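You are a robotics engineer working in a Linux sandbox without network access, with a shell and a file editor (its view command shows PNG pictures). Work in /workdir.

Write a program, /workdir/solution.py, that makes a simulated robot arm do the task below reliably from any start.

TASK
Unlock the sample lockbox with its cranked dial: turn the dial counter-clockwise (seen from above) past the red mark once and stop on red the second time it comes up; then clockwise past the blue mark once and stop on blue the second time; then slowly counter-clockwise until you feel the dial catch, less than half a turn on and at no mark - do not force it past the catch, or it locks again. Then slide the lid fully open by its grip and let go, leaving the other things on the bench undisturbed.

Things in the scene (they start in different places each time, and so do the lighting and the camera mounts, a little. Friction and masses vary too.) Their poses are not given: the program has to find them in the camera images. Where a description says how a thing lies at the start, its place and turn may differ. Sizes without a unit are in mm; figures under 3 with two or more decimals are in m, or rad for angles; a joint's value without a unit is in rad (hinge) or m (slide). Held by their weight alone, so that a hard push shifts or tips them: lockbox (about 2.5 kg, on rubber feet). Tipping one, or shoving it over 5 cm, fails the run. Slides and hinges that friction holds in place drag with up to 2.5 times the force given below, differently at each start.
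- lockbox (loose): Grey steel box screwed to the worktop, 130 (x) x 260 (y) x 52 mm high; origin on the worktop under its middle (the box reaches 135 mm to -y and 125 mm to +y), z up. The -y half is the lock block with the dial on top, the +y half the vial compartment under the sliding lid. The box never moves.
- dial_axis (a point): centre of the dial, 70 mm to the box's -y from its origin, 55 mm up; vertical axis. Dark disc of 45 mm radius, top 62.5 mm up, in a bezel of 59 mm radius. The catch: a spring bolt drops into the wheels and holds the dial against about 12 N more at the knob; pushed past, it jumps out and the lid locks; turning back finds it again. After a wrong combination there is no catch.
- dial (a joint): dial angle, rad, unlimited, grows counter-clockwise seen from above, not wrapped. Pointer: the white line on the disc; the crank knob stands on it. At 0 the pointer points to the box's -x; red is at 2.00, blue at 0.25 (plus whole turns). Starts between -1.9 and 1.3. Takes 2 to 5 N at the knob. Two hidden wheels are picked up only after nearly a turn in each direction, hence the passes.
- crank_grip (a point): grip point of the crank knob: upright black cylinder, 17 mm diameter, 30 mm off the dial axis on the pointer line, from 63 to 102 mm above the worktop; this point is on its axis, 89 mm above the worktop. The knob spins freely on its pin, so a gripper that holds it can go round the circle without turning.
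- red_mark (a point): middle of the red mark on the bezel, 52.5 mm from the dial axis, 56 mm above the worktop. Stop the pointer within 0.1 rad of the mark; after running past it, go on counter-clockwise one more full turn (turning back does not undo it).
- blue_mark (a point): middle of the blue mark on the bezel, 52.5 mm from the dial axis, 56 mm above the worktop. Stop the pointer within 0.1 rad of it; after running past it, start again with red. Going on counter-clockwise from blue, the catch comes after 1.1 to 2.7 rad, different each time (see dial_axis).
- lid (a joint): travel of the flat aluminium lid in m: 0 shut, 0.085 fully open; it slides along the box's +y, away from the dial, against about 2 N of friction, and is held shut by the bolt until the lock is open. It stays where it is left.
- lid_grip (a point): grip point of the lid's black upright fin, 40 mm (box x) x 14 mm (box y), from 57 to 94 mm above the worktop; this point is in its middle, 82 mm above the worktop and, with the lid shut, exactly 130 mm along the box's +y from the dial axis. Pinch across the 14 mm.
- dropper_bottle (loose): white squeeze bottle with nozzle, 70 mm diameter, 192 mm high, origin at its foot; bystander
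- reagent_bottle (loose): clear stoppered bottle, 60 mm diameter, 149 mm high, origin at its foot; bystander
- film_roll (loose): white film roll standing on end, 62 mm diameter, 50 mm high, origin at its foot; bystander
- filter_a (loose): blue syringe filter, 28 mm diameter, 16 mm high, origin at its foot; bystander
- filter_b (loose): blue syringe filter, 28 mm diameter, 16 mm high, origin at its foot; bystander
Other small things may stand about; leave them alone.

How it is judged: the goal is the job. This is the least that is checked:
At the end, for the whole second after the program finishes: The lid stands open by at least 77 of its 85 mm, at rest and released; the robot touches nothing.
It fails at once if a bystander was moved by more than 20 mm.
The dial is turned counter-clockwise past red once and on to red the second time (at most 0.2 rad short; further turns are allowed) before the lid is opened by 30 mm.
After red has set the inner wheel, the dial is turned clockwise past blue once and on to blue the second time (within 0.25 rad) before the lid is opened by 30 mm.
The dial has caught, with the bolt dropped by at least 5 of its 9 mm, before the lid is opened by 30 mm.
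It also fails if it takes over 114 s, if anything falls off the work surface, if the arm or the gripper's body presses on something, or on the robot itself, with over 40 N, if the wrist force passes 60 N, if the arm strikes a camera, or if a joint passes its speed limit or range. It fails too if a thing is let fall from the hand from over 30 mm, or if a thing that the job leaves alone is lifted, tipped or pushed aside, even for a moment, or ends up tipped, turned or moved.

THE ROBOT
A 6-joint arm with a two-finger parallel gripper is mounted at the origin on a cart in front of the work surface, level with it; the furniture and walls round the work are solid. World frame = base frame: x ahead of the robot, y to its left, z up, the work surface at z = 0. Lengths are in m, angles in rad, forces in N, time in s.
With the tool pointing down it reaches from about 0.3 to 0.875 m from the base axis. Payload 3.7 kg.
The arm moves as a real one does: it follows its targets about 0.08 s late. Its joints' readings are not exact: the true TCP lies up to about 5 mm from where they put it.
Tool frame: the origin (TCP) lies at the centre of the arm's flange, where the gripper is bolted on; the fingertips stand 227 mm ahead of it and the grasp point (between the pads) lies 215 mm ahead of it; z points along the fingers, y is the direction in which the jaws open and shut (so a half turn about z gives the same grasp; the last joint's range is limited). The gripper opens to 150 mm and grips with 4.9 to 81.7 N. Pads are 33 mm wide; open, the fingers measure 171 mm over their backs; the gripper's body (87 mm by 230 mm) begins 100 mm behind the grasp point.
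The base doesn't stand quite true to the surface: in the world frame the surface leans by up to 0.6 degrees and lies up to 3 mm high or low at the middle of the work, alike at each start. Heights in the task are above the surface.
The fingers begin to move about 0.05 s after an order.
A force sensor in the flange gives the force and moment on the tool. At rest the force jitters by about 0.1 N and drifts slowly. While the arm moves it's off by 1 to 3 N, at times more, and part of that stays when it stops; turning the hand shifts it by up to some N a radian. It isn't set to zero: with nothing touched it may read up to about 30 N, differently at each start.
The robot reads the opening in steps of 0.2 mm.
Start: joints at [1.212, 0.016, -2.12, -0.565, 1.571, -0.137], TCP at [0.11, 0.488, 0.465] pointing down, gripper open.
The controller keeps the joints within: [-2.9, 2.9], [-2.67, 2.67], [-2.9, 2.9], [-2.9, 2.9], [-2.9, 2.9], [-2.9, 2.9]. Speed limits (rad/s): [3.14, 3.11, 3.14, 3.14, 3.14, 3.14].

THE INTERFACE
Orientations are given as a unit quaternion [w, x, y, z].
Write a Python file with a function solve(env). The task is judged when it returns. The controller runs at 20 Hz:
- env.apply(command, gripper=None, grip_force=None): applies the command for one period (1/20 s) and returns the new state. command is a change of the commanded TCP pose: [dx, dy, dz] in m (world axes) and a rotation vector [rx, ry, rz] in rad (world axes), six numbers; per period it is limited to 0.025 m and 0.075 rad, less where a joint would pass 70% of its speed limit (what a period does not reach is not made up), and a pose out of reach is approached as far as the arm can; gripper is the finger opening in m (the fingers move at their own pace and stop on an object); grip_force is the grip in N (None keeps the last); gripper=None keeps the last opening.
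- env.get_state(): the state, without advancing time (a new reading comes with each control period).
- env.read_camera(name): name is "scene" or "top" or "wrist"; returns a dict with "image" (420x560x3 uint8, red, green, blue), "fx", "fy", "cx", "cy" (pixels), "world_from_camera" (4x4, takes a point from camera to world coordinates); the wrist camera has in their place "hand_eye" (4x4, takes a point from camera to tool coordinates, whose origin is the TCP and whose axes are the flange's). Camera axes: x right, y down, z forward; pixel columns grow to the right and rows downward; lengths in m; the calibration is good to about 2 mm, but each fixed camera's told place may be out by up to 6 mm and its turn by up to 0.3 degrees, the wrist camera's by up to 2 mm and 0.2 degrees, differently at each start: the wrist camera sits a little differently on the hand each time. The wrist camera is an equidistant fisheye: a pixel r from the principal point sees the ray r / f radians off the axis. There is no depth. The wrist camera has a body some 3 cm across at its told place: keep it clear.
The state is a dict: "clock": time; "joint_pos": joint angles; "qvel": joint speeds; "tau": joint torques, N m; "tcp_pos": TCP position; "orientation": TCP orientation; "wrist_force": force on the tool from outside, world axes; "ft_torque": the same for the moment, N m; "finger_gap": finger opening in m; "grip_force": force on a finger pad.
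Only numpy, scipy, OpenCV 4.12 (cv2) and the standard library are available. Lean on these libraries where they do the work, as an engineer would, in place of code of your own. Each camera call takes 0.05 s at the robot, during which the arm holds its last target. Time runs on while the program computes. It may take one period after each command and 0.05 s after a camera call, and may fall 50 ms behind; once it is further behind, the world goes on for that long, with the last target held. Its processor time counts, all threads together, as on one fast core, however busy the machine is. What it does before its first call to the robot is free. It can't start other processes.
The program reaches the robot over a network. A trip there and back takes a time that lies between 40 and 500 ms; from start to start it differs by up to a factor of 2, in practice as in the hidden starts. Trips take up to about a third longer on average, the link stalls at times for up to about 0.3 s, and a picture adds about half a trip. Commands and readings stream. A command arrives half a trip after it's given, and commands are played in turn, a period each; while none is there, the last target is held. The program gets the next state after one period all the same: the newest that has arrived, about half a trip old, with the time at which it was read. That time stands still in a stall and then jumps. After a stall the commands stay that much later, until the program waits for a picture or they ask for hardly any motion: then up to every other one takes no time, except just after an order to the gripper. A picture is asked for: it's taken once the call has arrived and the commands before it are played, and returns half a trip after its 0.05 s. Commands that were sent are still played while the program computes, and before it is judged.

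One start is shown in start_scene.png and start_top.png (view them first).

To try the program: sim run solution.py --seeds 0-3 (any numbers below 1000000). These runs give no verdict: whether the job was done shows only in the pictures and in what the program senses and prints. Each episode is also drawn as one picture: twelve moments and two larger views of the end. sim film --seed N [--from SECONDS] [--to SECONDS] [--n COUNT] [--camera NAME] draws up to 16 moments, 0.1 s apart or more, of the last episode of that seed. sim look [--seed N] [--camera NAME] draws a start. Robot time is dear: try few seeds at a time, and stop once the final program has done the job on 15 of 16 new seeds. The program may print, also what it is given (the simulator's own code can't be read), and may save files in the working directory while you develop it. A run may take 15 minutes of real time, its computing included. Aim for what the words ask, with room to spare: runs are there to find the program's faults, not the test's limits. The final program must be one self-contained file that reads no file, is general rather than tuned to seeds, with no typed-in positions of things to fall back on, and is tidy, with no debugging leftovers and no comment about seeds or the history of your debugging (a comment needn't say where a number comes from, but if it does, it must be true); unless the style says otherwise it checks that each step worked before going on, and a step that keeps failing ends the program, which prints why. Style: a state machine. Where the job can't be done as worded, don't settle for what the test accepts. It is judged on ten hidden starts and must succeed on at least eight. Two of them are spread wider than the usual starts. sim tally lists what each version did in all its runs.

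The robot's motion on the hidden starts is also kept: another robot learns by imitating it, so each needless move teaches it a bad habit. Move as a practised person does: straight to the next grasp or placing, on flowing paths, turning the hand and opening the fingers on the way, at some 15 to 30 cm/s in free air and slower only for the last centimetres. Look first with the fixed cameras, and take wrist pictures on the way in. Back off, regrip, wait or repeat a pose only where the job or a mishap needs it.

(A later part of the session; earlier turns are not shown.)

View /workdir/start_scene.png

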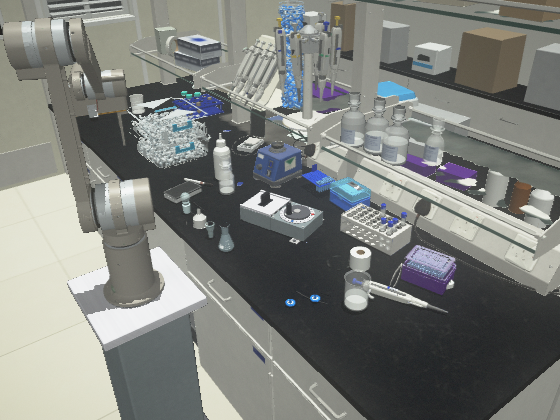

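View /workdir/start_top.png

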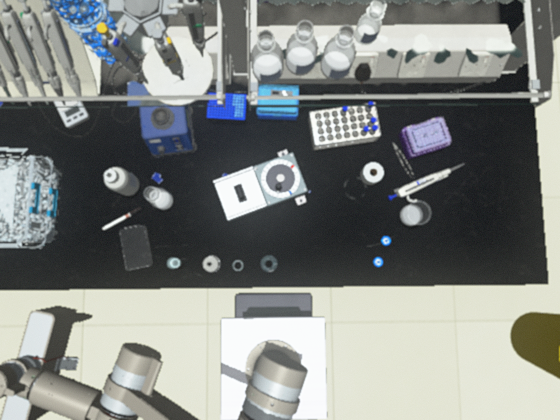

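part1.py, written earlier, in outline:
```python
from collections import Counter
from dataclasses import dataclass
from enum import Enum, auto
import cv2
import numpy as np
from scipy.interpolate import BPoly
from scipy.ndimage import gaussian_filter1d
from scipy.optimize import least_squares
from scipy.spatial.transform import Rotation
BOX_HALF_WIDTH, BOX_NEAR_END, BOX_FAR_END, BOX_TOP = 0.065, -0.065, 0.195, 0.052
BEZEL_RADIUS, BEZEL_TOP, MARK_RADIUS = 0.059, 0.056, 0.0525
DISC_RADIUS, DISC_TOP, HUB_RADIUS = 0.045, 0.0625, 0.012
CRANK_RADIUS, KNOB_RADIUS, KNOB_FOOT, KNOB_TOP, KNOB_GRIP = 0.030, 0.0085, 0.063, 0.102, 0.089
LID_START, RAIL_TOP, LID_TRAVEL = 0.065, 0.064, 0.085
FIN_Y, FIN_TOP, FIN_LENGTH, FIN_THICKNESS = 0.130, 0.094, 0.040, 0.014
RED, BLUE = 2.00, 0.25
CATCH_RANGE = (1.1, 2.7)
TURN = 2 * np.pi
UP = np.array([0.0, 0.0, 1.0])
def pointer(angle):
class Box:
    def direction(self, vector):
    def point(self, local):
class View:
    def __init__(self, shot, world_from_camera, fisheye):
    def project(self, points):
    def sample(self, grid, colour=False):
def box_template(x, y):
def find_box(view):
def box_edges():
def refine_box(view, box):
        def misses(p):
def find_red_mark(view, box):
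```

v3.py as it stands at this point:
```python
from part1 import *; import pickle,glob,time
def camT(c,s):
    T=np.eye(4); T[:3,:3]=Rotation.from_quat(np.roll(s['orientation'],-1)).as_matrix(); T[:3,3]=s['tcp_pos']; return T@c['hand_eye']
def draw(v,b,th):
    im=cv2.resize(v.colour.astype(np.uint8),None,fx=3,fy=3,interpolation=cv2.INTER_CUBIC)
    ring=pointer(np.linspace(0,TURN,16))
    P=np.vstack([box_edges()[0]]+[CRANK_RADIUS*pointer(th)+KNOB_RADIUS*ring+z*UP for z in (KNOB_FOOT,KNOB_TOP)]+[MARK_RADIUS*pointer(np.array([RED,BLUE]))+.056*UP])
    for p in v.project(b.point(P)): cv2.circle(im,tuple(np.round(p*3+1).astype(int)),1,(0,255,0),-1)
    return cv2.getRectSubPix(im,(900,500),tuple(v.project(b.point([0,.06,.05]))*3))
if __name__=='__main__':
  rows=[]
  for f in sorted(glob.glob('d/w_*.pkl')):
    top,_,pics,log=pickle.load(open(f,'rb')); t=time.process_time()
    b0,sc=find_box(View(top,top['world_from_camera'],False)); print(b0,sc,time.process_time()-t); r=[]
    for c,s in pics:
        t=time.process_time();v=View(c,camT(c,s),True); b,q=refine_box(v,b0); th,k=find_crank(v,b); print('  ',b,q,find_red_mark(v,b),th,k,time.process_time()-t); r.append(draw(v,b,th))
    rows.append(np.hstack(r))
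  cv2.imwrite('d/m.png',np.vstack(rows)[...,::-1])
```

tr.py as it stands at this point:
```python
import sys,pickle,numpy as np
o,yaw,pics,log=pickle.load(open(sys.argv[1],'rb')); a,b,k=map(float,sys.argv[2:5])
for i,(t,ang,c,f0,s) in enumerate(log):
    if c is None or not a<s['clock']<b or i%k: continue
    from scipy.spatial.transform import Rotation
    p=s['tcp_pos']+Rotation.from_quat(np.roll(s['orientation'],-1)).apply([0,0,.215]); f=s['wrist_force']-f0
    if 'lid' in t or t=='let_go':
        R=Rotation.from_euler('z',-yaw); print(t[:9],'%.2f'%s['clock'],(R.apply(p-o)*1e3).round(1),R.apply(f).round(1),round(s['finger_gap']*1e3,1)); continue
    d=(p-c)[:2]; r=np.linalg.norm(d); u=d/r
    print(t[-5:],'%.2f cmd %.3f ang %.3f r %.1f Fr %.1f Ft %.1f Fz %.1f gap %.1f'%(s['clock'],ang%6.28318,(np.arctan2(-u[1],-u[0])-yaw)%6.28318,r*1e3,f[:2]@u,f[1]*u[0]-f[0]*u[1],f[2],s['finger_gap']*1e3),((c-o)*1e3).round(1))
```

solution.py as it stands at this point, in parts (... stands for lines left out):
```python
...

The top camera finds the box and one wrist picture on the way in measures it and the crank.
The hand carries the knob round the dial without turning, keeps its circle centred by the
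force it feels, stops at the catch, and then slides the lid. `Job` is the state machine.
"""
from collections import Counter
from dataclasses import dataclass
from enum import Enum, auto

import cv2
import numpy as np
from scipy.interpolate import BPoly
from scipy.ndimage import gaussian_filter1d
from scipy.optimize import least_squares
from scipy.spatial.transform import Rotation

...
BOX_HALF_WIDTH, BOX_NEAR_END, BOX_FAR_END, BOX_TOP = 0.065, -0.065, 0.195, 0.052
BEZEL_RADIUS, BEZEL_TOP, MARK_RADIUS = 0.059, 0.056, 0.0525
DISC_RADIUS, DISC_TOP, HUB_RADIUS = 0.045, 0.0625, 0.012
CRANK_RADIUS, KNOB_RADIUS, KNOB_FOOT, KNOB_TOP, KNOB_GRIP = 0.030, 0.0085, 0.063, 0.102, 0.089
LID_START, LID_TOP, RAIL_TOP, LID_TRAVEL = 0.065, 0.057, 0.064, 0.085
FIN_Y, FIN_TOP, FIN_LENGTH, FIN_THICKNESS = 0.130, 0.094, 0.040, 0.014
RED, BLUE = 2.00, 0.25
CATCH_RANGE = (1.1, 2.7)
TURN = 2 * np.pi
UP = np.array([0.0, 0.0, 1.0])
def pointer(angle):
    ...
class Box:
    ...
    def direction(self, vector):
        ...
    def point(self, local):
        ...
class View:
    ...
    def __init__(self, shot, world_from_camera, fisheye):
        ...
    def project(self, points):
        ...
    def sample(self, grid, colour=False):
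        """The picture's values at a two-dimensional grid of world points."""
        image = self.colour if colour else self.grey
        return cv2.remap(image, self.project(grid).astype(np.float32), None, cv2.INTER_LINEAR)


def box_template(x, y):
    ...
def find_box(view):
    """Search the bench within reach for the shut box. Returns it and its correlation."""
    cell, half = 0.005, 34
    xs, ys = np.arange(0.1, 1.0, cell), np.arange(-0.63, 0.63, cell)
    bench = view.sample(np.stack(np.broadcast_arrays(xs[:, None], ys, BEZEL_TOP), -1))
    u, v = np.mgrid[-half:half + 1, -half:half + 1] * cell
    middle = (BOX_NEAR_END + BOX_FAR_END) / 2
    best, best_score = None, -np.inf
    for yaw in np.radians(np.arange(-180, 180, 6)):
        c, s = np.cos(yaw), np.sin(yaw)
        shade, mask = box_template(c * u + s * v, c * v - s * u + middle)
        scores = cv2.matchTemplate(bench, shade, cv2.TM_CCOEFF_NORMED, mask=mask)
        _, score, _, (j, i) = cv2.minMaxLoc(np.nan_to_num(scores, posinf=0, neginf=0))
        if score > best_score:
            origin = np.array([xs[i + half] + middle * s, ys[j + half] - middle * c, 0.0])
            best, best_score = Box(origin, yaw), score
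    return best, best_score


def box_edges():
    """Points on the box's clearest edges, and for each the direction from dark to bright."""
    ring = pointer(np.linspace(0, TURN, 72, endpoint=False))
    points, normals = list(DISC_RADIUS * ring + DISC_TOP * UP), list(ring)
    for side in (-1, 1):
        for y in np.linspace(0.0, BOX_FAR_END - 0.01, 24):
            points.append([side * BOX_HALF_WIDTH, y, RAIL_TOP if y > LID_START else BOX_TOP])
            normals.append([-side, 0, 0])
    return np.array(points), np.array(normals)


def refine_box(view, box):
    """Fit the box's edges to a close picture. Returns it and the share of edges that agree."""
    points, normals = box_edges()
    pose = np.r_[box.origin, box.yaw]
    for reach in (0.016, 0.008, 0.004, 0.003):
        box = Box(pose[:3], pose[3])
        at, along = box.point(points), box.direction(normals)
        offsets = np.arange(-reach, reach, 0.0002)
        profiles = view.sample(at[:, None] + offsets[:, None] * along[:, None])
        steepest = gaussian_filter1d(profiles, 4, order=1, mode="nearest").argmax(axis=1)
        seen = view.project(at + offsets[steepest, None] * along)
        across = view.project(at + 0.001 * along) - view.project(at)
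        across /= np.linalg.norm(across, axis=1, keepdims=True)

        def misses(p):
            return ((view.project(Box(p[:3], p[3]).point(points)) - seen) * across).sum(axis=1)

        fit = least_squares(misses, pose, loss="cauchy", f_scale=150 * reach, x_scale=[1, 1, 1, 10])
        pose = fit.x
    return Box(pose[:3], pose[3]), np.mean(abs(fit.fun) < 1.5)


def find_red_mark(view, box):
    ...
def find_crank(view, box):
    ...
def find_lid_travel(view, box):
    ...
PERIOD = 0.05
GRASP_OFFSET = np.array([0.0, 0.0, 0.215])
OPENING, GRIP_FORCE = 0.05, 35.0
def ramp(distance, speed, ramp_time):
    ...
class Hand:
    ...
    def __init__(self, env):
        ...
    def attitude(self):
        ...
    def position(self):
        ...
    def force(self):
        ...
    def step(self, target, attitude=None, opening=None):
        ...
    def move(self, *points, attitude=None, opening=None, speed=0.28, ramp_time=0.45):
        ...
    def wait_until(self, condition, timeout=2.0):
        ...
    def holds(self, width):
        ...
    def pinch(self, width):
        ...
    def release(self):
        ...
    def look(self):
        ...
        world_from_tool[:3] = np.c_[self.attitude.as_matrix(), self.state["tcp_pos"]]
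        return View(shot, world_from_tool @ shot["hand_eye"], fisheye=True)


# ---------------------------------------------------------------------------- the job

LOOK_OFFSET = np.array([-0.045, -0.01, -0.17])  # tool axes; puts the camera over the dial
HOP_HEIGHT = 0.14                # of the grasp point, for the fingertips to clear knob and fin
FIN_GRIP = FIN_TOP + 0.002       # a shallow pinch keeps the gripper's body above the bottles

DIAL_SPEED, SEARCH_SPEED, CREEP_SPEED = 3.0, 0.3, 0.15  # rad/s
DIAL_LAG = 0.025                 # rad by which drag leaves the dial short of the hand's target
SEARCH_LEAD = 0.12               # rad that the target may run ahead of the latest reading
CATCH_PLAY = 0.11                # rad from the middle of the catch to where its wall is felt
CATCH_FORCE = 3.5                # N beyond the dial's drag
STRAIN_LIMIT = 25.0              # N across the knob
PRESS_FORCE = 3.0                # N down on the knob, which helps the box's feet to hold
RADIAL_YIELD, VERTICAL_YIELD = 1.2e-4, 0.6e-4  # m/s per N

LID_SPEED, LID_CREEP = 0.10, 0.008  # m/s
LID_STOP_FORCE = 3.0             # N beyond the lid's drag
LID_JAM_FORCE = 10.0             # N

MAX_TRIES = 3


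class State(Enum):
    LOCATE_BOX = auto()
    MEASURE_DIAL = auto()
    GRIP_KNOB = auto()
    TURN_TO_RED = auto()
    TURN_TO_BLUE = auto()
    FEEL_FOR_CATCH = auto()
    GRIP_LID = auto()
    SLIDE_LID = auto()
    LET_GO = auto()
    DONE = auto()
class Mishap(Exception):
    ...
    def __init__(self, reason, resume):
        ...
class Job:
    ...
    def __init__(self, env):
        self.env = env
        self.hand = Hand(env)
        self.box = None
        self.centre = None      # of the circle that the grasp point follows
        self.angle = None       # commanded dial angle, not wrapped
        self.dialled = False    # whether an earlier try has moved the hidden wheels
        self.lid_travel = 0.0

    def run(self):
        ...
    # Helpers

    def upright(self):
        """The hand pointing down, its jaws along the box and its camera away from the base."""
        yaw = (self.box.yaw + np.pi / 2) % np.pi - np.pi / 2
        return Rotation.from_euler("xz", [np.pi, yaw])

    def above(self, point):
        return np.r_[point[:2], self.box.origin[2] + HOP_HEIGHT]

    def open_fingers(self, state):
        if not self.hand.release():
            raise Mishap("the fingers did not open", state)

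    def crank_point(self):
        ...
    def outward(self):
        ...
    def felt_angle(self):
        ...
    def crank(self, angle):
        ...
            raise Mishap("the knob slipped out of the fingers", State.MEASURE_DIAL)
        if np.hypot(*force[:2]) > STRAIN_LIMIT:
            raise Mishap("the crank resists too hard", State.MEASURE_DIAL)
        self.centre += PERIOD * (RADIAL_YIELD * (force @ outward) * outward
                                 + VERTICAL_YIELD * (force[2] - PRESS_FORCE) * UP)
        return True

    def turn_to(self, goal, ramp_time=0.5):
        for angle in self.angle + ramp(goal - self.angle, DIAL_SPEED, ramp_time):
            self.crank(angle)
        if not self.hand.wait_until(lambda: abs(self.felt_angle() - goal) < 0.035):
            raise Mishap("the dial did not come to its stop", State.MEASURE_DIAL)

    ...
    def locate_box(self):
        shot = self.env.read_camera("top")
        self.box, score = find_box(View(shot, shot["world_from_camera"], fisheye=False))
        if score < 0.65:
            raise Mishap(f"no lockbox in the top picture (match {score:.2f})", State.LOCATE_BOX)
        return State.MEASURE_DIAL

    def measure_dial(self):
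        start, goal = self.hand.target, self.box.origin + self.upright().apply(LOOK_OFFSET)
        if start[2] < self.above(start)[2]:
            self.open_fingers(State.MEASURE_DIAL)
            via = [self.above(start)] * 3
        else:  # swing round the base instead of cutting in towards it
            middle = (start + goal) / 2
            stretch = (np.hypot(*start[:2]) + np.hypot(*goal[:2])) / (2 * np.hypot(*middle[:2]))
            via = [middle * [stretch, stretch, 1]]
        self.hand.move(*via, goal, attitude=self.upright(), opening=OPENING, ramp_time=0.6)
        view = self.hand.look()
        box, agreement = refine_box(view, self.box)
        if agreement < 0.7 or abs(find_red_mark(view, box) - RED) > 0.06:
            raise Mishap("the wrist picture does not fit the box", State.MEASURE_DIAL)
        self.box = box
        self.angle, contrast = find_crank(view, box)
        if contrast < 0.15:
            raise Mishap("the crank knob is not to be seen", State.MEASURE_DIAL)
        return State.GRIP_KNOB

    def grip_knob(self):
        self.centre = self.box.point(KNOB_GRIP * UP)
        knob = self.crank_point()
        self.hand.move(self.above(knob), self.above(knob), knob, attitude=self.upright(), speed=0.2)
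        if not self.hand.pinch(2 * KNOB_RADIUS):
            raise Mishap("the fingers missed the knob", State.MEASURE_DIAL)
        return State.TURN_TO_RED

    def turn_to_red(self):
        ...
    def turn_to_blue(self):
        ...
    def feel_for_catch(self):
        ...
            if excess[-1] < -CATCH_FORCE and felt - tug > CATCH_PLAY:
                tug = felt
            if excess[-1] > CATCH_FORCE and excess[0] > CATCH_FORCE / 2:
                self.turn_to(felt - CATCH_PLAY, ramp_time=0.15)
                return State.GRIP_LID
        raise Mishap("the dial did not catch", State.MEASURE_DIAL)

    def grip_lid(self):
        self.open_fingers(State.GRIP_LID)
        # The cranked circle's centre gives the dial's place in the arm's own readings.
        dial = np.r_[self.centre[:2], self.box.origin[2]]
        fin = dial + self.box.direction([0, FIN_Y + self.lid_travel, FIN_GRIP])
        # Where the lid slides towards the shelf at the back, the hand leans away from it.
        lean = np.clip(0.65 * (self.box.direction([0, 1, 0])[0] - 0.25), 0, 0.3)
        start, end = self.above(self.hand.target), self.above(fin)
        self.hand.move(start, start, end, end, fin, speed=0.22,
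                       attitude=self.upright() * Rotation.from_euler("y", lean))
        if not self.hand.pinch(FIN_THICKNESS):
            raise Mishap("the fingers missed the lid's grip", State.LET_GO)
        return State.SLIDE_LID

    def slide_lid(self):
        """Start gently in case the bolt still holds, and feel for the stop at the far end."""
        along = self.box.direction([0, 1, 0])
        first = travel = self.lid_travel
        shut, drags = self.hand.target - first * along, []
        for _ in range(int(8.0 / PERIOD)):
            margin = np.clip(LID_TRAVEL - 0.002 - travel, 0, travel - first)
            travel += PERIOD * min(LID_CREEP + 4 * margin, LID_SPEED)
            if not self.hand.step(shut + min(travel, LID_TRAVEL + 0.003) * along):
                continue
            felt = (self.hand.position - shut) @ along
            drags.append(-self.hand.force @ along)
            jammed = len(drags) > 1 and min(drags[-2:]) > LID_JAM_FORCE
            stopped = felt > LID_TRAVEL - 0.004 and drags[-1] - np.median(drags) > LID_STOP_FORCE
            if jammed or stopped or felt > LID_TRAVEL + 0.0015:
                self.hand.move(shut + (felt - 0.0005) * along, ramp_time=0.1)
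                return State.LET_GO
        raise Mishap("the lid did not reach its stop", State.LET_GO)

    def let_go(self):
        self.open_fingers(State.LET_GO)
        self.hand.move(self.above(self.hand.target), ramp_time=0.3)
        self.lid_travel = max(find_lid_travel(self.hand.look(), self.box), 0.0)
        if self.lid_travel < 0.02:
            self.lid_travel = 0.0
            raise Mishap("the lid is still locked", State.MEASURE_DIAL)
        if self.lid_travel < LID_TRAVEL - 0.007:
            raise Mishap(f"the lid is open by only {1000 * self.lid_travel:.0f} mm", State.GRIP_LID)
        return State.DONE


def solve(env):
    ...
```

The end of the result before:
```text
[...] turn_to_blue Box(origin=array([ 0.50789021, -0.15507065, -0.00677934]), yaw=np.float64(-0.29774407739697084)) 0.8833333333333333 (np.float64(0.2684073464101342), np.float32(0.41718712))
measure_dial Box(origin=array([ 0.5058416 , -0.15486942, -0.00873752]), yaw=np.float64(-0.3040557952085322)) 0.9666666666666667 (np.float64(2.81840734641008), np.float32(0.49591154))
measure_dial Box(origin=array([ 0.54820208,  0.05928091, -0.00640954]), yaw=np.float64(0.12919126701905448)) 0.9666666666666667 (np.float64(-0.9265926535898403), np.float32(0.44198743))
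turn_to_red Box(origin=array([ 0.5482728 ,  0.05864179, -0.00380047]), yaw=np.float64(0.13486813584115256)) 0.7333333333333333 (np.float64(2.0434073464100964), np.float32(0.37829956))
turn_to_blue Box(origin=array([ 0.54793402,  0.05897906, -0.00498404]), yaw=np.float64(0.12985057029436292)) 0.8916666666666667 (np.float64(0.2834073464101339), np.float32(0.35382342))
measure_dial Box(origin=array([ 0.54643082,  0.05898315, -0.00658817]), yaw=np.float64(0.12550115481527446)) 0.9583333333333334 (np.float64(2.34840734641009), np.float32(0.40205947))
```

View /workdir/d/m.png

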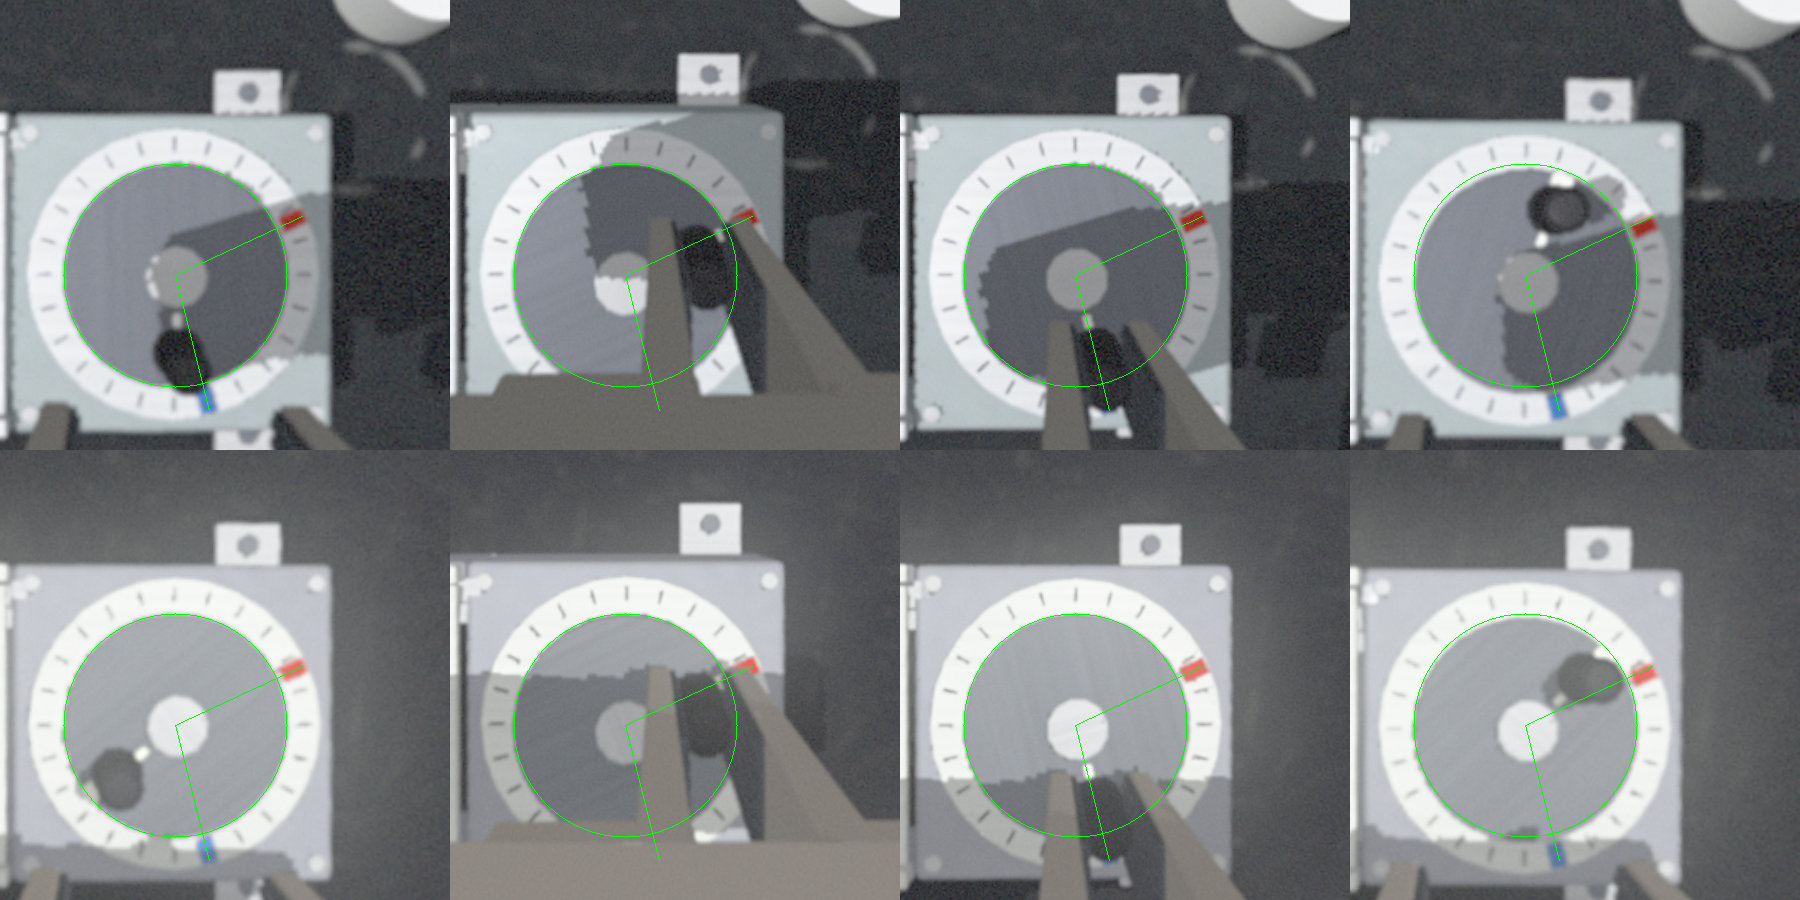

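```bash
cd /workdir; python3 - <<'E'
s=open('solution.py').read()
def rep(a,b):
    global s
    assert s.count(a)==1,a
    s=s.replace(a,b)
def between(a,b,new):
    global s
    i=s.index(a); j=s.index(b,i); s=s[:i]+new+s[j:]
between("    best, best_score = None","def box_edges",'''
    def match(yaw):
        c, s = np.cos(yaw), np.sin(yaw)
        shade, mask = box_template(c * u + s * v, c * v - s * u + middle)
        scores = cv2.matchTemplate(bench, shade, cv2.TM_CCOEFF_NORMED, mask=mask)
        _, score, _, (j, i) = cv2.minMaxLoc(np.where(abs(scores) <= 1, scores, 0))
        return Box(np.array([xs[i + half] + middle * s, ys[j + half] - middle * c, 0]), yaw), score

    rough, _ = max(map(match, np.radians(np.arange(-180, 180, 12))), key=itemgetter(1))
    return max(map(match, rough.yaw + np.radians(np.arange(-6, 7, 2))), key=itemgetter(1))


''')
rep("from enum import Enum, auto\n","from enum import Enum, auto\nfrom operator import itemgetter\n")
rep("(0.016, 0.008, 0.004, 0.003)","(0.02, 0.016, 0.012, 0.008, 0.004, 0.003)")
rep("self.project(grid).astype(np.float32), None, cv2.INTER_LINEAR)","self.project(grid).astype(np.float32), None, cv2.INTER_LINEAR,\n                         borderMode=cv2.BORDER_REPLICATE)")
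rep("SEARCH_LEAD = 0.12 ","SEARCH_LEAD = 0.17 ")
rep("CATCH_FORCE = 3.5                # N beyond the dial's drag\n","CATCH_FORCE = 3.5                # N beyond the dial's drag\nEXPECTED_CATCH_FORCE = 2.2       # the same, just after the bolt was felt to drop\n")
rep("PRESS_FORCE = 3.0","PRESS_FORCE = 7.0")
rep("MAX_TRIES = 3\n","MIN_MATCH = 0.65\nMAX_TRIES = 3\n")
rep("        self.lid_travel = 0.0\n\n    def run","        self.drags = None       # dial drags felt since the combination was set; None before\n        self.lid_travel = 0.0\n\n    def run")
rep("        self.angle = None  ","        self.dial = None        # the dial's place as the hand has felt it\n        self.angle = None  ")
between("    def turn_to(self","    # States",'''    def turn_by(self, angle, ramp_time):
        for target in self.angle + ramp(angle, DIAL_SPEED, ramp_time):
            self.crank(target)

    def turn_to_mark(self, mark, sense, passes):
        """Turn counter-clockwise (sense 1) or clockwise (-1), past the mark, and stop on it."""
        to_first = (sense * (mark - self.angle)) % TURN
        self.turn_by(sense * (to_first + passes * TURN + DIAL_LAG), ramp_time=0.5)
        goal = self.angle - sense * DIAL_LAG
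        if not self.hand.wait_until(lambda: abs(self.felt_angle() - goal) < 0.06):
            raise Mishap("the dial did not reach the mark", State.MEASURE_DIAL)

''')
rep("score < 0.65","score < MIN_MATCH")
rep('''            raise Mishap("the wrist picture does not''','''            box, score = find_box(view)
            if score > MIN_MATCH and np.linalg.norm(box.origin - self.box.origin) < 0.08:
                self.box = box
            raise Mishap("the wrist picture does not''')
rep("self.above(knob), self.above(knob), knob, attitude=self.upright(), speed=0.2)","self.above(knob), knob, attitude=self.upright(), speed=0.2, ramp_time=0.55)")
between("        return State.TURN_TO_RED","    def grip_lid",'''        # With the combination set the bolt may be in, and fast cranking would drag the box.
        return State.TURN_TO_RED if self.drags is None else State.FEEL_FOR_CATCH

    def turn_to_red(self):
        # Wheels left in disorder by an earlier try get one more turn to be picked up.
        passes = 2 if self.dialled else 1
        self.dialled = True
        self.turn_to_mark(RED, 1, passes)
        return State.TURN_TO_BLUE

    def turn_to_blue(self):
        self.turn_to_mark(BLUE, -1, passes=1)
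        self.dial = np.r_[self.centre[:2], self.box.origin[2]]
        self.drags = []
        return State.FEEL_FOR_CATCH

    def feel_for_catch(self):
        """The dropping bolt tugs the dial forward; after a little free play it holds it."""
        blue = BLUE + TURN * np.round((self.angle - BLUE - np.mean(CATCH_RANGE)) / TURN)
        earliest, latest = blue + np.array(CATCH_RANGE)
        speed, stale, tug = 0.0, 0, -np.inf
        for _ in range(int(20.0 / PERIOD)):
            expected = CATCH_PLAY < self.angle - tug < 4 * CATCH_PLAY
            wanted = np.clip(2 * (earliest - self.angle), SEARCH_SPEED, 3 * SEARCH_SPEED)
            speed = min(CREEP_SPEED if expected else wanted, speed + CREEP_SPEED)
            # Readings come late and may stall, so the target never runs far ahead of them.
            blind = stale > 1 or self.angle - self.felt_angle() > SEARCH_LEAD
            if blind and self.angle > earliest:
                speed = 0.0
            stale = 0 if self.crank(self.angle + speed * PERIOD) else stale + 1
            felt = self.felt_angle()
            if felt > latest + 3 * CATCH_PLAY:
                self.drags = None
                break
            if stale or felt < blue + 0.15:
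                continue
            self.drags.append(self.hand.force @ np.cross(self.outward(), UP))
            if felt < earliest - 3 * CATCH_PLAY:
                continue
            excess = np.array(self.drags[-2:]) - np.median(self.drags[-60:])
            if excess[-1] < -CATCH_FORCE and felt - tug > CATCH_PLAY:
                tug = felt
            threshold = EXPECTED_CATCH_FORCE if expected else CATCH_FORCE
            if excess[-1] > threshold and excess[0] > threshold / 2:
                self.turn_by(felt - CATCH_PLAY - self.angle, ramp_time=0.15)
                return State.GRIP_LID
        raise Mishap("the dial did not catch", State.MEASURE_DIAL)

''')
between("        # The cranked circle's centre","        # Where the lid","        fin = self.dial + self.box.direction([0, FIN_Y + self.lid_travel, FIN_GRIP])\n")
open('solution.py','w').write(s)
E
sed -i 's/^from part1/from solution/' v3.py
cat > t1.py <<'E'
from v3 import *
rng=np.random.default_rng(0)
for f in glob.glob('d/r_*'):
    o,yaw,pics,log=pickle.load(open(f,'rb')); b,sc=find_box(View(pics[0][1],pics[0][1]['world_from_camera'],False))
    t,c,s=pics[1]; v=View(c,camT(c,s),True); b2,q=refine_box(v,b); ok=0
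    for i in range(40):
        b3,_=refine_box(v,Box(np.r_[b2.origin[:2]+rng.uniform(-.014,.014,2),0],b2.yaw+rng.uniform(-.04,.04))); ok+=np.linalg.norm(b3.origin-b2.origin)<.001 and abs(b3.yaw-b2.yaw)<.005
    print(f,round(sc,2),(b2.origin-b.origin).round(4),round(b2.yaw-b.yaw,3),ok,find_box(v),find_lid_travel(v,b2))
E
python3 t1.py; mkdir -p old; mv d/r_* old/; cat solution.py tail.py hook1.py > dev.py; sim run dev.py --seeds 1-2
```

```text
d/r_535_50.pkl 0.89 [ 0.0014 -0.0011 -0.0064] 0.025 40 (Box(origin=array([0.54904625, 0.06063258, 0.        ]), yaw=np.float64(0.1396263401595464)), 0.8273025751113892) 0.0025000000000000022
d/r_505_-154.pkl 0.88 [-0.0066  0.0017 -0.0081] 0.016 40 (Box(origin=array([ 0.51208357, -0.15248201,  0.        ]), yaw=np.float64(-0.2792526803190927)), 0.8117793798446655) 0.0030000000000000027
seed 1: ran (29.97 s, 0.23 s of it while the program computed)
  peaks (forces smoothed over 0.04 s; joint_speed as a share of its limit): {'wrist_N': 25.08, 'joint_speed': 0.19}
  printed:
    touch err mm 5.749785458340519
    Done: the lid stands open by 83 mm.
    d/r_548_59.pkl Box(origin=array([ 0.5482012 ,  0.05927728, -0.00641452]), yaw=np.float64(0.12924134223886544))
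seed 2: ran (32.42 s, 0.21 s of it while the program computed)
  peaks (forces smoothed over 0.04 s; joint_speed as a share of its limit): {'wrist_N': 24.72, 'joint_speed': 0.21}
  printed:
    touch err mm 6.808261680430061
    Done: the lid stands open by 84 mm.
    d/r_508_-155.pkl Box(origin=array([ 0.50828481, -0.15507335, -0.00814769]), yaw=np.float64(-0.2983442499070166))
seed 1 drawn, picture: /workdir/pics/film_10_1.png
seed 2 drawn, picture: /workdir/pics/film_10_2.png
2 run
```

```bash
cd /workdir; python3 tr.py d/r_548_59.pkl 18 29 2;python3 tr.py d/r_508_-155.pkl 23 31 3; python3 -c "
import pickle,cv2,numpy as np,glob
cv2.imwrite('d/m.png',np.hstack([pickle.load(open(f,'rb'))[2][-1][1]['image'] for f in glob.glob('d/r_*')])[...,::-1])"
```

View /workdir/pics/film_10_1.png

View /workdir/d/m.png

```text
catch 18.05 cmd 2.303 ang 2.288 r 30.3 Fr -3.3 Ft -2.1 Fz 9.5 gap 16.3 [-2.  -2.6 88.1]
catch 18.13 cmd 2.318 ang 2.299 r 30.4 Fr -3.1 Ft -2.2 Fz 9.5 gap 16.3 [-2.  -2.6 88.2]
catch 18.25 cmd 2.333 ang 2.315 r 30.4 Fr -2.3 Ft -2.4 Fz 9.6 gap 16.3 [-2.1 -2.6 88.2]
catch 18.36 cmd 2.348 ang 2.329 r 30.4 Fr -2.4 Ft -2.5 Fz 9.2 gap 16.3 [-2.1 -2.5 88.2]
catch 18.46 cmd 2.363 ang 2.343 r 30.5 Fr -2.3 Ft -3.0 Fz 9.3 gap 16.3 [-2.1 -2.5 88.2]
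catch 18.55 cmd 2.378 ang 2.355 r 30.5 Fr -2.3 Ft -2.6 Fz 8.9 gap 16.3 [-2.1 -2.5 88.2]
catch 18.66 cmd 2.393 ang 2.370 r 30.5 Fr -1.8 Ft -2.6 Fz 8.7 gap 16.3 [-2.1 -2.5 88.2]
catch 18.76 cmd 2.408 ang 2.379 r 30.6 Fr -1.9 Ft -3.9 Fz 9.4 gap 16.3 [-2.2 -2.5 88.2]
catch 18.84 cmd 2.423 ang 2.385 r 30.6 Fr -2.6 Ft -4.7 Fz 10.0 gap 16.3 [-2.2 -2.5 88.3]
catch 18.95 cmd 2.428 ang 2.392 r 30.7 Fr -2.5 Ft -6.0 Fz 10.7 gap 16.3 [-2.2 -2.4 88.3]
catch 19.06 cmd 2.355 ang 2.398 r 30.8 Fr -3.1 Ft -7.5 Fz 11.7 gap 16.3 [-2.2 -2.4 88.3]
catch 19.15 cmd 2.283 ang 2.404 r 30.9 Fr -3.4 Ft -8.7 Fz 12.3 gap 16.3 [-2.3 -2.4 88.3]
grip_lid 19.26 [ 20.3 -22.8  89.4] [-8.3 -4.2 12.7] 16.3
grip_lid 19.34 [ 20.  -23.   89.4] [-3.  -0.8 12.2] 16.3
grip_lid 19.43 [ 19.2 -23.6  89.5] [ 2.  -0.   8.5] 16.3
grip_lid 19.56 [ 17.4 -23.7  88.4] [-0.  -0.4 -0.9] 25.8
grip_lid 19.65 [ 16.8 -23.8  88. ] [-0.1 -0.1 -0.7] 41.1
grip_lid 19.73 [ 16.8 -24.   88. ] [-0.5 -0.  -0.9] 48.1
grip_lid 19.86 [ 16.8 -24.3  88. ] [-0.2 -0.4 -1. ] 49.9
grip_lid 19.96 [ 16.5 -24.4  89. ] [-0.2 -0.  -1.1] 49.9
grip_lid 20.04 [ 15.6 -24.3  92.9] [-0.8  0.2 -2. ] 49.9
grip_lid 20.16 [ 15.7 -23.8 107.3] [-0.1 -0.4 -1.1] 49.9
grip_lid 20.26 [ 16.  -15.7 124.1] [ 0.8 -1.3 -0.5] 49.9
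grip_lid 20.36 [ 15.2   2.7 135. ] [-0.7 -0.1  0.2] 49.9
grip_lid 20.46 [ 12.7  24.2 138.5] [ 0.7 -0.6 -1.4] 49.9
grip_lid 20.56 [  9.7  45.7 138.9] [-0.3 -0.6 -0.8] 49.9
grip_lid 20.65 [  6.9  65.2 138.4] [ 0.  -0.6 -0.9] 49.9
grip_lid 20.75 [  4.4  86.4 137.6] [-0.5 -0.5 -0.8] 49.9
grip_lid 20.86 [  2.3 108.6 133.6] [-0.4  0.  -0.5] 49.9
grip_lid 20.96 [  1.1 123.9 123.3] [ 0.   1.4 -0.1] 49.9
grip_lid 21.06 [ -0.8 128.3 108.3] [-0.4 -0.3 -1. ] 49.9
grip_lid 21.16 [ -1.9 128.3  98.8] [ 0.5  0.1 -2. ] 49.9
grip_lid 21.26 [ -1.4 128.3  96.9] [ 0.4  0.2 -1.2] 47.1
grip_lid 21.33 [ -1.  128.3  97.2] [ 0.3  0.4 -0.4] 36.5
grip_lid 21.45 [ -0.9 128.3  97.3] [ 0.   0.2 -0.5] 16.3
slide_lid 21.55 [ -0.8 128.1  97.3] [-1.2  0.4  0.7] 13.8
slide_lid 21.66 [ -0.9 128.1  97.3] [-0.8  0.   0.1] 13.8
slide_lid 21.74 [ -0.9 128.1  97.3] [-1.  -0.1  0. ] 13.8
slide_lid 21.84 [ -0.8 128.1  97.2] [-1.8 -1.4  3.4] 13.8
slide_lid 21.96 [ -0.8 129.   97.2] [-2.5 -3.3  4.7] 13.8
slide_lid 22.05 [ -0.8 130.9  97.2] [-3.2 -3.7  5.8] 13.8
slide_lid 22.15 [ -0.8 133.5  97.2] [-3.4 -3.4  5.8] 13.8
slide_lid 22.25 [ -0.7 137.2  97.2] [-2.9 -4.   6. ] 13.8
slide_lid 22.35 [ -0.7 142.4  97.2] [-3.5 -4.1  6.3] 13.8
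slide_lid 22.45 [ -0.7 149.9  97.3] [-3.1 -4.5  5.6] 13.8
slide_lid 22.56 [ -0.6 160.5  97.3] [-2.5 -3.9  6. ] 13.8
slide_lid 22.66 [ -0.5 170.7  97.3] [-2.2 -4.3  5.8] 13.8
slide_lid 22.73 [ -0.5 177.4  97.4] [-1.5 -4.4  5.5] 13.8
slide_lid 22.85 [ -0.4 189.8  97.4] [-1.2 -3.4  4.9] 13.8
slide_lid 22.95 [ -0.3 197.9  97.4] [-0.9 -2.5  5.8] 13.8
slide_lid 23.06 [ -0.3 203.4  97.5] [-1.4 -2.6  4.9] 13.8
slide_lid 23.16 [ -0.3 206.7  97.5] [-0.8 -3.6  5. ] 13.8
slide_lid 23.24 [ -0.3 208.5  97.5] [-0.5 -3.4  4.9] 13.8
slide_lid 23.36 [-2.000e-01  2.101e+02  9.750e+01] [-0.8 -3.3  5. ] 13.8
slide_lid 23.45 [-2.000e-01  2.109e+02  9.750e+01] [-0.5 -3.1  5. ] 13.8
slide_lid 23.56 [-2.000e-01  2.117e+02  9.750e+01] [-0.7 -3.1  4.8] 13.8
slide_lid 23.66 [-2.000e-01  2.124e+02  9.750e+01] [-0.7 -5.   4.9] 13.8
slide_lid 23.75 [-2.000e-01  2.125e+02  9.740e+01] [-2.2 -7.1  7.1] 13.8
slide_lid 23.85 [-2.000e-01  2.126e+02  9.740e+01] [ -3.3 -10.3   8.8] 13.8
slide_lid 23.95 [-1.000e-01  2.126e+02  9.740e+01] [ -4.6 -12.3  10.2] 13.8
let_go 24.03 [-1.000e-01  2.126e+02  9.730e+01] [ -5.3 -13.5  11. ] 13.8
let_go 24.12 [-1.000e-01  2.126e+02  9.730e+01] [-6.  -7.6 15.3] 13.8
let_go 24.26 [ -0.6 212.6  97. ] [-0.2 -0.1  1.3] 18.8
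let_go 24.35 [ -1.  212.6  96.7] [-0.6 -0.4  0.7] 33.1
let_go 24.46 [ -1.1 212.5  96.6] [-0.7 -0.   0.1] 47.6
let_go 24.56 [ -1.1 212.5  96.6] [-0.5 -0.  -0. ] 49.7
let_go 24.63 [ -1.5 212.5  96.4] [-0.1 -0.  -0.4] 49.9
let_go 24.76 [ -3.4 212.  100.7] [ 0.1  0.3 -2.1] 49.9
let_go 24.86 [ -2.8 212.1 113.7] [-0.1 -1.  -0.3] 49.9
let_go 25.27 [ -1.2 212.2 141.1] [-0.1 -0.   0.2] 49.9
let_go 25.36 [ -1.2 212.1 140.7] [-0.1  0.3 -0.2] 49.9
let_go 25.48 [ -1.3 212.1 140.5] [-0.1  0.3  0. ] 46.2
let_go 25.57 [ -1.4 212.1 140. ] [-0.4  0.1  0. ] 30.8
let_go 25.68 [ -1.1 212.1 138.8] [ 0.  -0.1 -0.2] 13.5
let_go 25.77 [ -0.9 212.2 136.1] [-0.3  0.2  0.6] 1.8
let_go 25.88 [ -1.1 212.1 130.8] [0.  0.3 0.2] 0.5
let_go 25.98 [ -1.4 212.1 124.3] [ 0.1 -0.5 -0.5] 0.5
let_go 26.07 [ -1.6 212.  119. ] [-0.  -1.  -0.3] 0.5
let_go 26.17 [ -1.6 212.  115.1] [-1.1  0.2 -0.5] 0.5
let_go 26.27 [ -1.5 212.  113.5] [-0.3 -0.2 -0.5] 0.5
let_go 26.38 [ -1.2 212.1 113.5] [-0.3 -0.1 -0.5] 0.5
let_go 26.47 [ -1.2 212.1 113.5] [-0.4 -0.1 -0.5] 0.5
let_go 26.57 [ -1.2 212.1 113.5] [-0.4 -0.3 -0.3] 0.5
let_go 26.68 [ -1.2 212.1 113.5] [-0.3 -0.3 -0.2] 0.5
let_go 26.77 [ -1.2 212.1 113.5] [-0.5 -0.2 -0.5] 0.5
let_go 26.80 [ -1.2 212.1 113.5] [-0.6 -0.4 -0.3] 0.5
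let_go 26.97 [ -1.2 212.1 113.5] [-0.6 -0.2 -0.4] 0.5
let_go 27.07 [ -1.1 212.1 113.6] [-0.2 -0.  -0.4] 0.5
let_go 27.17 [ -1.  212.1 113.7] [-0.4 -0.4 -0.2] 0.5
let_go 27.26 [ -1.  212.2 113.4] [-0.6 -0.5 -0.5] 0.5
let_go 27.38 [ -1.1 212.1 112.7] [-0.5 -0.2 -0.6] 0.5
let_go 27.48 [ -1.1 212.1 112.1] [-0.5 -0.2 -0.4] 0.5
let_go 27.57 [ -1.1 212.1 111.7] [-3.3 -0.7  4. ] 0.5
let_go 27.68 [ -1.  212.2 111.7] [-6.4 -1.5  8.2] 0.5
let_go 27.77 [ -0.9 212.2 111.6] [-9.5 -1.7 12.3] 0.5
let_go 27.88 [ -0.8 212.2 111.5] [-12.   -2.   15.5] 0.5
let_go 27.98 [ -0.9 212.2 111.5] [-11.3  -1.9  14.6] 0.5
let_go 28.07 [ -1.6 212.  112.1] [ 0.1 -0.4 -0.6] 0.5
let_go 28.16 [ -2.4 211.8 114.4] [-0.4  0.  -1.2] 0.5
let_go 28.27 [ -1.7 212.  122.4] [-0.7 -1.4 -0.5] 0.5
let_go 28.35 [ -1.2 212.1 128.4] [ 0.2 -0.8 -0.2] 0.5
let_go 28.48 [ -0.8 212.2 136.4] [-0.1 -0.7  0.4] 0.5
grip_lid 23.03 [  9.3  86.1 137.8] [ 0.2 -0.7  0.1] 49.9
grip_lid 23.18 [  4.6 116.5 132.1] [1.3 0.8 0.9] 49.9
grip_lid 23.32 [  1.4 130.9 113.2] [ 0.4  1.1 -0.9] 49.9
grip_lid 23.48 [ -0.5 131.1  97.5] [ 0.7 -0.5 -0.7] 49.9
grip_lid 23.62 [  0.5 131.2  97.2] [ 0.5  0.1 -0.1] 45.1
grip_lid 23.78 [  0.7 131.2  97.3] [ 0.1 -0.2  0.1] 19.3
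slide_lid 23.91 [  0.7 130.8  97.3] [-0.2 -0.5  1. ] 13.8
slide_lid 24.09 [  0.7 130.8  97.3] [ 0.4 -0.3  0.7] 13.8
slide_lid 24.24 [  0.7 130.9  97.3] [ 0.5 -2.8  4.2] 13.8
slide_lid 24.38 [  0.8 132.3  97.2] [-0.8 -4.4  5.8] 13.8
slide_lid 24.53 [  0.8 136.   97.3] [-1.8 -4.6  6.1] 13.8
slide_lid 24.68 [  0.8 142.   97.3] [-1.5 -4.7  5.6] 13.8
slide_lid 24.83 [  0.9 152.   97.4] [-2.3 -4.5  6.8] 13.8
slide_lid 24.96 [  0.9 164.2  97.4] [-1.9 -3.9  6.8] 13.8
slide_lid 25.06 [  1.  174.4  97.5] [-2.7 -4.3  6.8] 13.8
slide_lid 25.29 [  1.1 196.8  97.6] [-2.7 -2.7  6.5] 13.8
slide_lid 25.42 [  1.2 203.   97.7] [-2.1 -3.9  7.8] 13.8
slide_lid 25.56 [  1.2 208.9  97.7] [-1.7 -4.4  8.8] 13.8
slide_lid 25.73 [  1.2 212.5  97.7] [-2.1 -4.   8. ] 13.8
slide_lid 25.89 [  1.2 214.   97.7] [-1.4 -3.9  8.2] 13.8
slide_lid 26.03 [  1.3 214.8  97.7] [-2.5 -6.  10. ] 13.8
slide_lid 26.18 [  1.3 214.9  97.6] [ -4.8 -10.8  12.6] 13.8
let_go 26.33 [  1.4 215.   97.6] [ -7.4 -14.9  15.2] 13.8
let_go 26.37 [  1.4 215.   97.5] [ -7.6 -15.6  15.2] 13.8
let_go 26.62 [  0.9 215.   97.2] [ 1.  -0.8  0.6] 17.7
let_go 26.78 [  0.4 215.   96.8] [ 0.3 -1.5 -0.2] 44.1
let_go 26.93 [  0.4 214.9  96.8] [ 0.2 -1.4 -0.1] 49.7
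let_go 27.07 [1.000e-01 2.149e+02 9.660e+01] [ 0.1 -1.1 -0.1] 49.9
let_go 27.24 [ -2.  214.  102.1] [ 0.1 -0.3 -3. ] 49.9
let_go 27.80 [1.000e-01 2.145e+02 1.406e+02] [ 0.5  0.2 -0.3] 49.9
let_go 27.95 [1.000e-01 2.144e+02 1.404e+02] [ 0.1  0.1 -0.1] 48.0
let_go 28.09 [-1.000e-01  2.143e+02  1.395e+02] [ 0.2  0.4 -0.3] 26.5
let_go 28.25 [ -0.  214.2 134.8] [ 0.5 -0.6 -0. ] 2.7
let_go 28.36 [ -0.  214.3 128.8] [ 0.3 -0.2  0.7] 0.5
let_go 28.54 [-2.000e-01  2.142e+02  1.185e+02] [ 0.7 -0.  -0.6] 0.5
let_go 28.70 [  0.3 214.4 115.2] [ 1.2 -0.6  0.3] 0.5
let_go 28.85 [2.000e-01 2.144e+02 1.135e+02] [ 0.8 -0.   0.6] 0.5
let_go 29.00 [  0.3 214.4 113.5] [ 0.6 -0.2  0.4] 0.5
let_go 29.15 [  0.3 214.4 113.5] [0.7 0.1 0.6] 0.5
let_go 29.28 [  0.3 214.4 113.5] [0.6 0.  0.4] 0.5
let_go 29.45 [  0.3 214.4 113.5] [0.7 0.1 0.4] 0.5
let_go 29.59 [  0.6 214.5 113.7] [ 0.5 -0.1  0.7] 0.5
let_go 29.73 [  0.8 214.6 113.1] [ 0.2 -0.1  0.3] 0.5
let_go 29.89 [  1.  214.7 112.8] [-5.4 -2.   8.4] 0.5
let_go 30.04 [  1.1 214.7 112.6] [-9.5 -3.2 14.3] 0.5
let_go 30.19 [  1.1 214.7 112.6] [-10.6  -3.5  16. ] 0.5
let_go 30.35 [2.000e-01 2.145e+02 1.134e+02] [ 0.2 -0.3  0.1] 0.5
let_go 30.50 [ -0.3 214.3 120.6] [-0.2 -0.3 -1.2] 0.5
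let_go 30.63 [  0.5 214.5 130.6] [-0.4 -0.6 -0.3] 0.5
```

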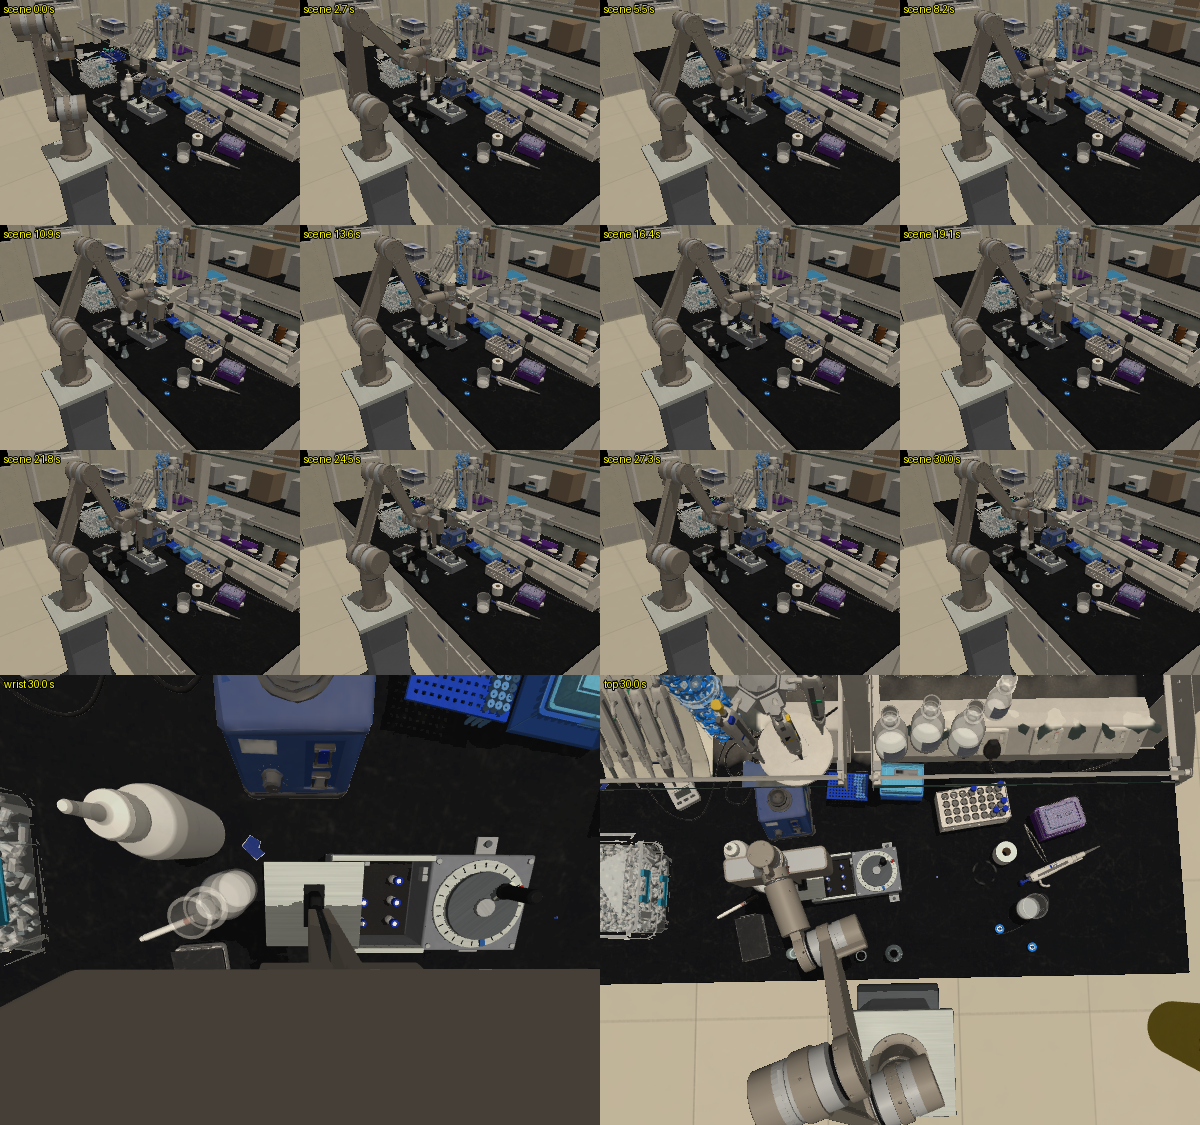

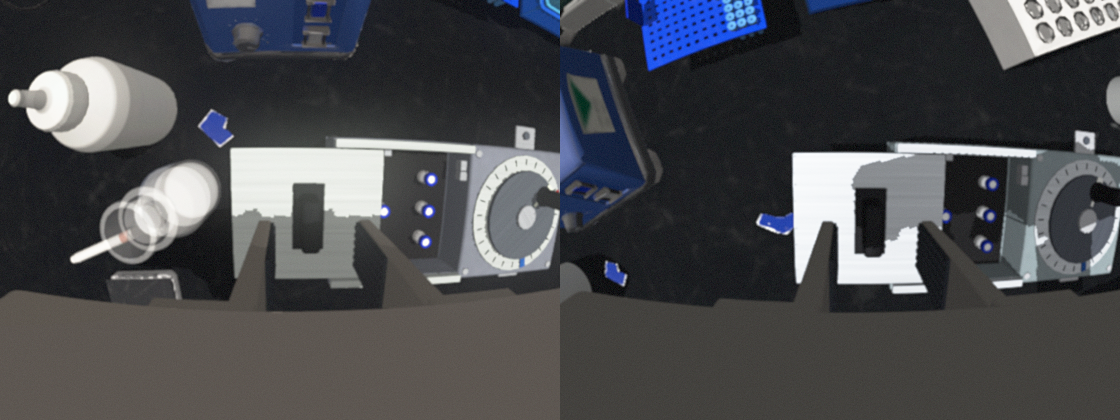

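```bash
cd /workdir; cat > ed.py <<'E'
s=open('solution.py').read()
def rep(a,b):
    global s
    assert s.count(a)==1,a
    s=s.replace(a,b)
def between(a,b,new):
    global s
    i=s.index(a); j=s.index(b,i); s=s[:i]+new+s[j:]
def save(): open('solution.py','w').write(s)
E
python3 - <<'E'
from ed import *
rep("HOP_HEIGHT = ","HEIGHT_BIAS = 0.006              # the edge fit puts the box this much lower than touch finds it\nHOP_HEIGHT = ")
rep('''    def above(self, point):
        return np.r_[point[:2], self.box.origin[2] + HOP_HEIGHT]''','''    def above(self, point, height=HOP_HEIGHT):
        """The place over a point at a height above the worktop."""
        return np.r_[point[:2], self.box.origin[2] + HEIGHT_BIAS + height]''')
rep("self.box.point(KNOB_GRIP * UP)","self.above(self.box.origin, KNOB_GRIP)")
rep("np.r_[self.centre[:2], self.box.origin[2]]","self.centre.copy()")
rep("fin = self.dial + self.box.direction([0, FIN_Y + self.lid_travel, FIN_GRIP])","along = self.box.direction([0, 1, 0])\n        fin = self.above(self.dial + (FIN_Y + self.lid_travel) * along, FIN_GRIP)")
rep("(self.box.direction([0, 1, 0])[0] - 0.25)","(along[0] - 0.25)")
between("LID_SPEED, LID_CREEP","\nMIN_MATCH",'''LID_SPEED, LID_CREEP = 0.10, 0.01  # m/s
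LID_SEAT = 0.0005                # m of push beyond the stop, taken up by the arm's give
LID_JAM_FORCE = 10.0             # N
''')
between("    def slide_lid","    def let_go",'''    def slide_lid(self):
        """Start gently in case the bolt still holds, and come gently to the stop."""
        along = self.box.direction([0, 1, 0])
        start, stroke = self.hand.target, LID_TRAVEL + LID_SEAT - self.lid_travel
        moved, jammed = 0.0, 0
        while moved < stroke:
            speed = min(LID_CREEP + 4 * min(moved, stroke - moved), LID_SPEED)
            moved = min(moved + speed * PERIOD, stroke)
            if self.hand.step(start + moved * along):
                jammed = jammed + 1 if -self.hand.force @ along > LID_JAM_FORCE else 0
            if jammed > 1:
                reached = (self.hand.position - start) @ along
                self.hand.move(start + reached * along, ramp_time=0.2)
                raise Mishap("the lid resists", State.LET_GO)
        return State.LET_GO

''')
rep("self.above(self.hand.target), ramp_time=0.3)","self.above(self.hand.target), ramp_time=0.35)")
save()
E
mv d/r_* old/; cat solution.py tail.py > dev.py; sim run dev.py --seeds 8;  sim run dev.py --seeds 10
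cat dev.py - > dev2.py <<'E'
_blue=Job.turn_to_blue; _feel=Job.feel_for_catch; N=Counter()
def b(self):
    N['b']+=1; r=_blue(self)
    if N['b']==1: self.turn_by(-.5,.3); self.turn_by(.5,.3)
    return r
def f(self):
    N['f']+=1
    if N['f']==2: self.turn_by(.6,.4); return State.GRIP_LID
    return _feel(self)
Job.turn_to_blue=b; Job.feel_for_catch=f
E
sim run dev2.py --seeds 3
```

```text
seed 8: ran (26.47 s, 0.23 s of it while the program computed)
  peaks (forces smoothed over 0.04 s; joint_speed as a share of its limit): {'wrist_N': 15.84, 'joint_speed': 0.21}
  printed:
    Done: the lid stands open by 84 mm.
    d/r_528_19.pkl Box(origin=array([ 0.52847665,  0.0199184 , -0.00684039]), yaw=np.float64(0.6044377342001105))
seed 8 drawn, picture: /workdir/pics/film_11_8.png
1 run
seed 10: ran (23.28 s, 0.13 s of it while the program computed)
  peaks (forces smoothed over 0.04 s; joint_speed as a share of its limit): {'wrist_N': 28.94, 'joint_speed': 0.32}
  printed:
    Done: the lid stands open by 82 mm.
    d/r_419_-223.pkl Box(origin=array([ 0.41969004, -0.22351371, -0.01012568]), yaw=np.float64(-0.6457988386605265))
seed 10 drawn, picture: /workdir/pics/film_12_10.png
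1 run
seed 3: stopped at 30.49 s: the force at the wrist passed 60 N (30.49 s, 0.16 s of it while the program computed)
  peaks (forces smoothed over 0.04 s; joint_speed as a share of its limit): {'wrist_N': 60.15, 'joint_speed': 0.2}
  printed:
    FEEL_FOR_CATCH: the dial did not catch
    d/r_536_-89.pkl Box(origin=array([ 0.53672443, -0.08987041, -0.00733899]), yaw=np.float64(-0.04929232255420247))
seed 3 drawn, picture: /workdir/pics/film_13_3.png
1 run
```

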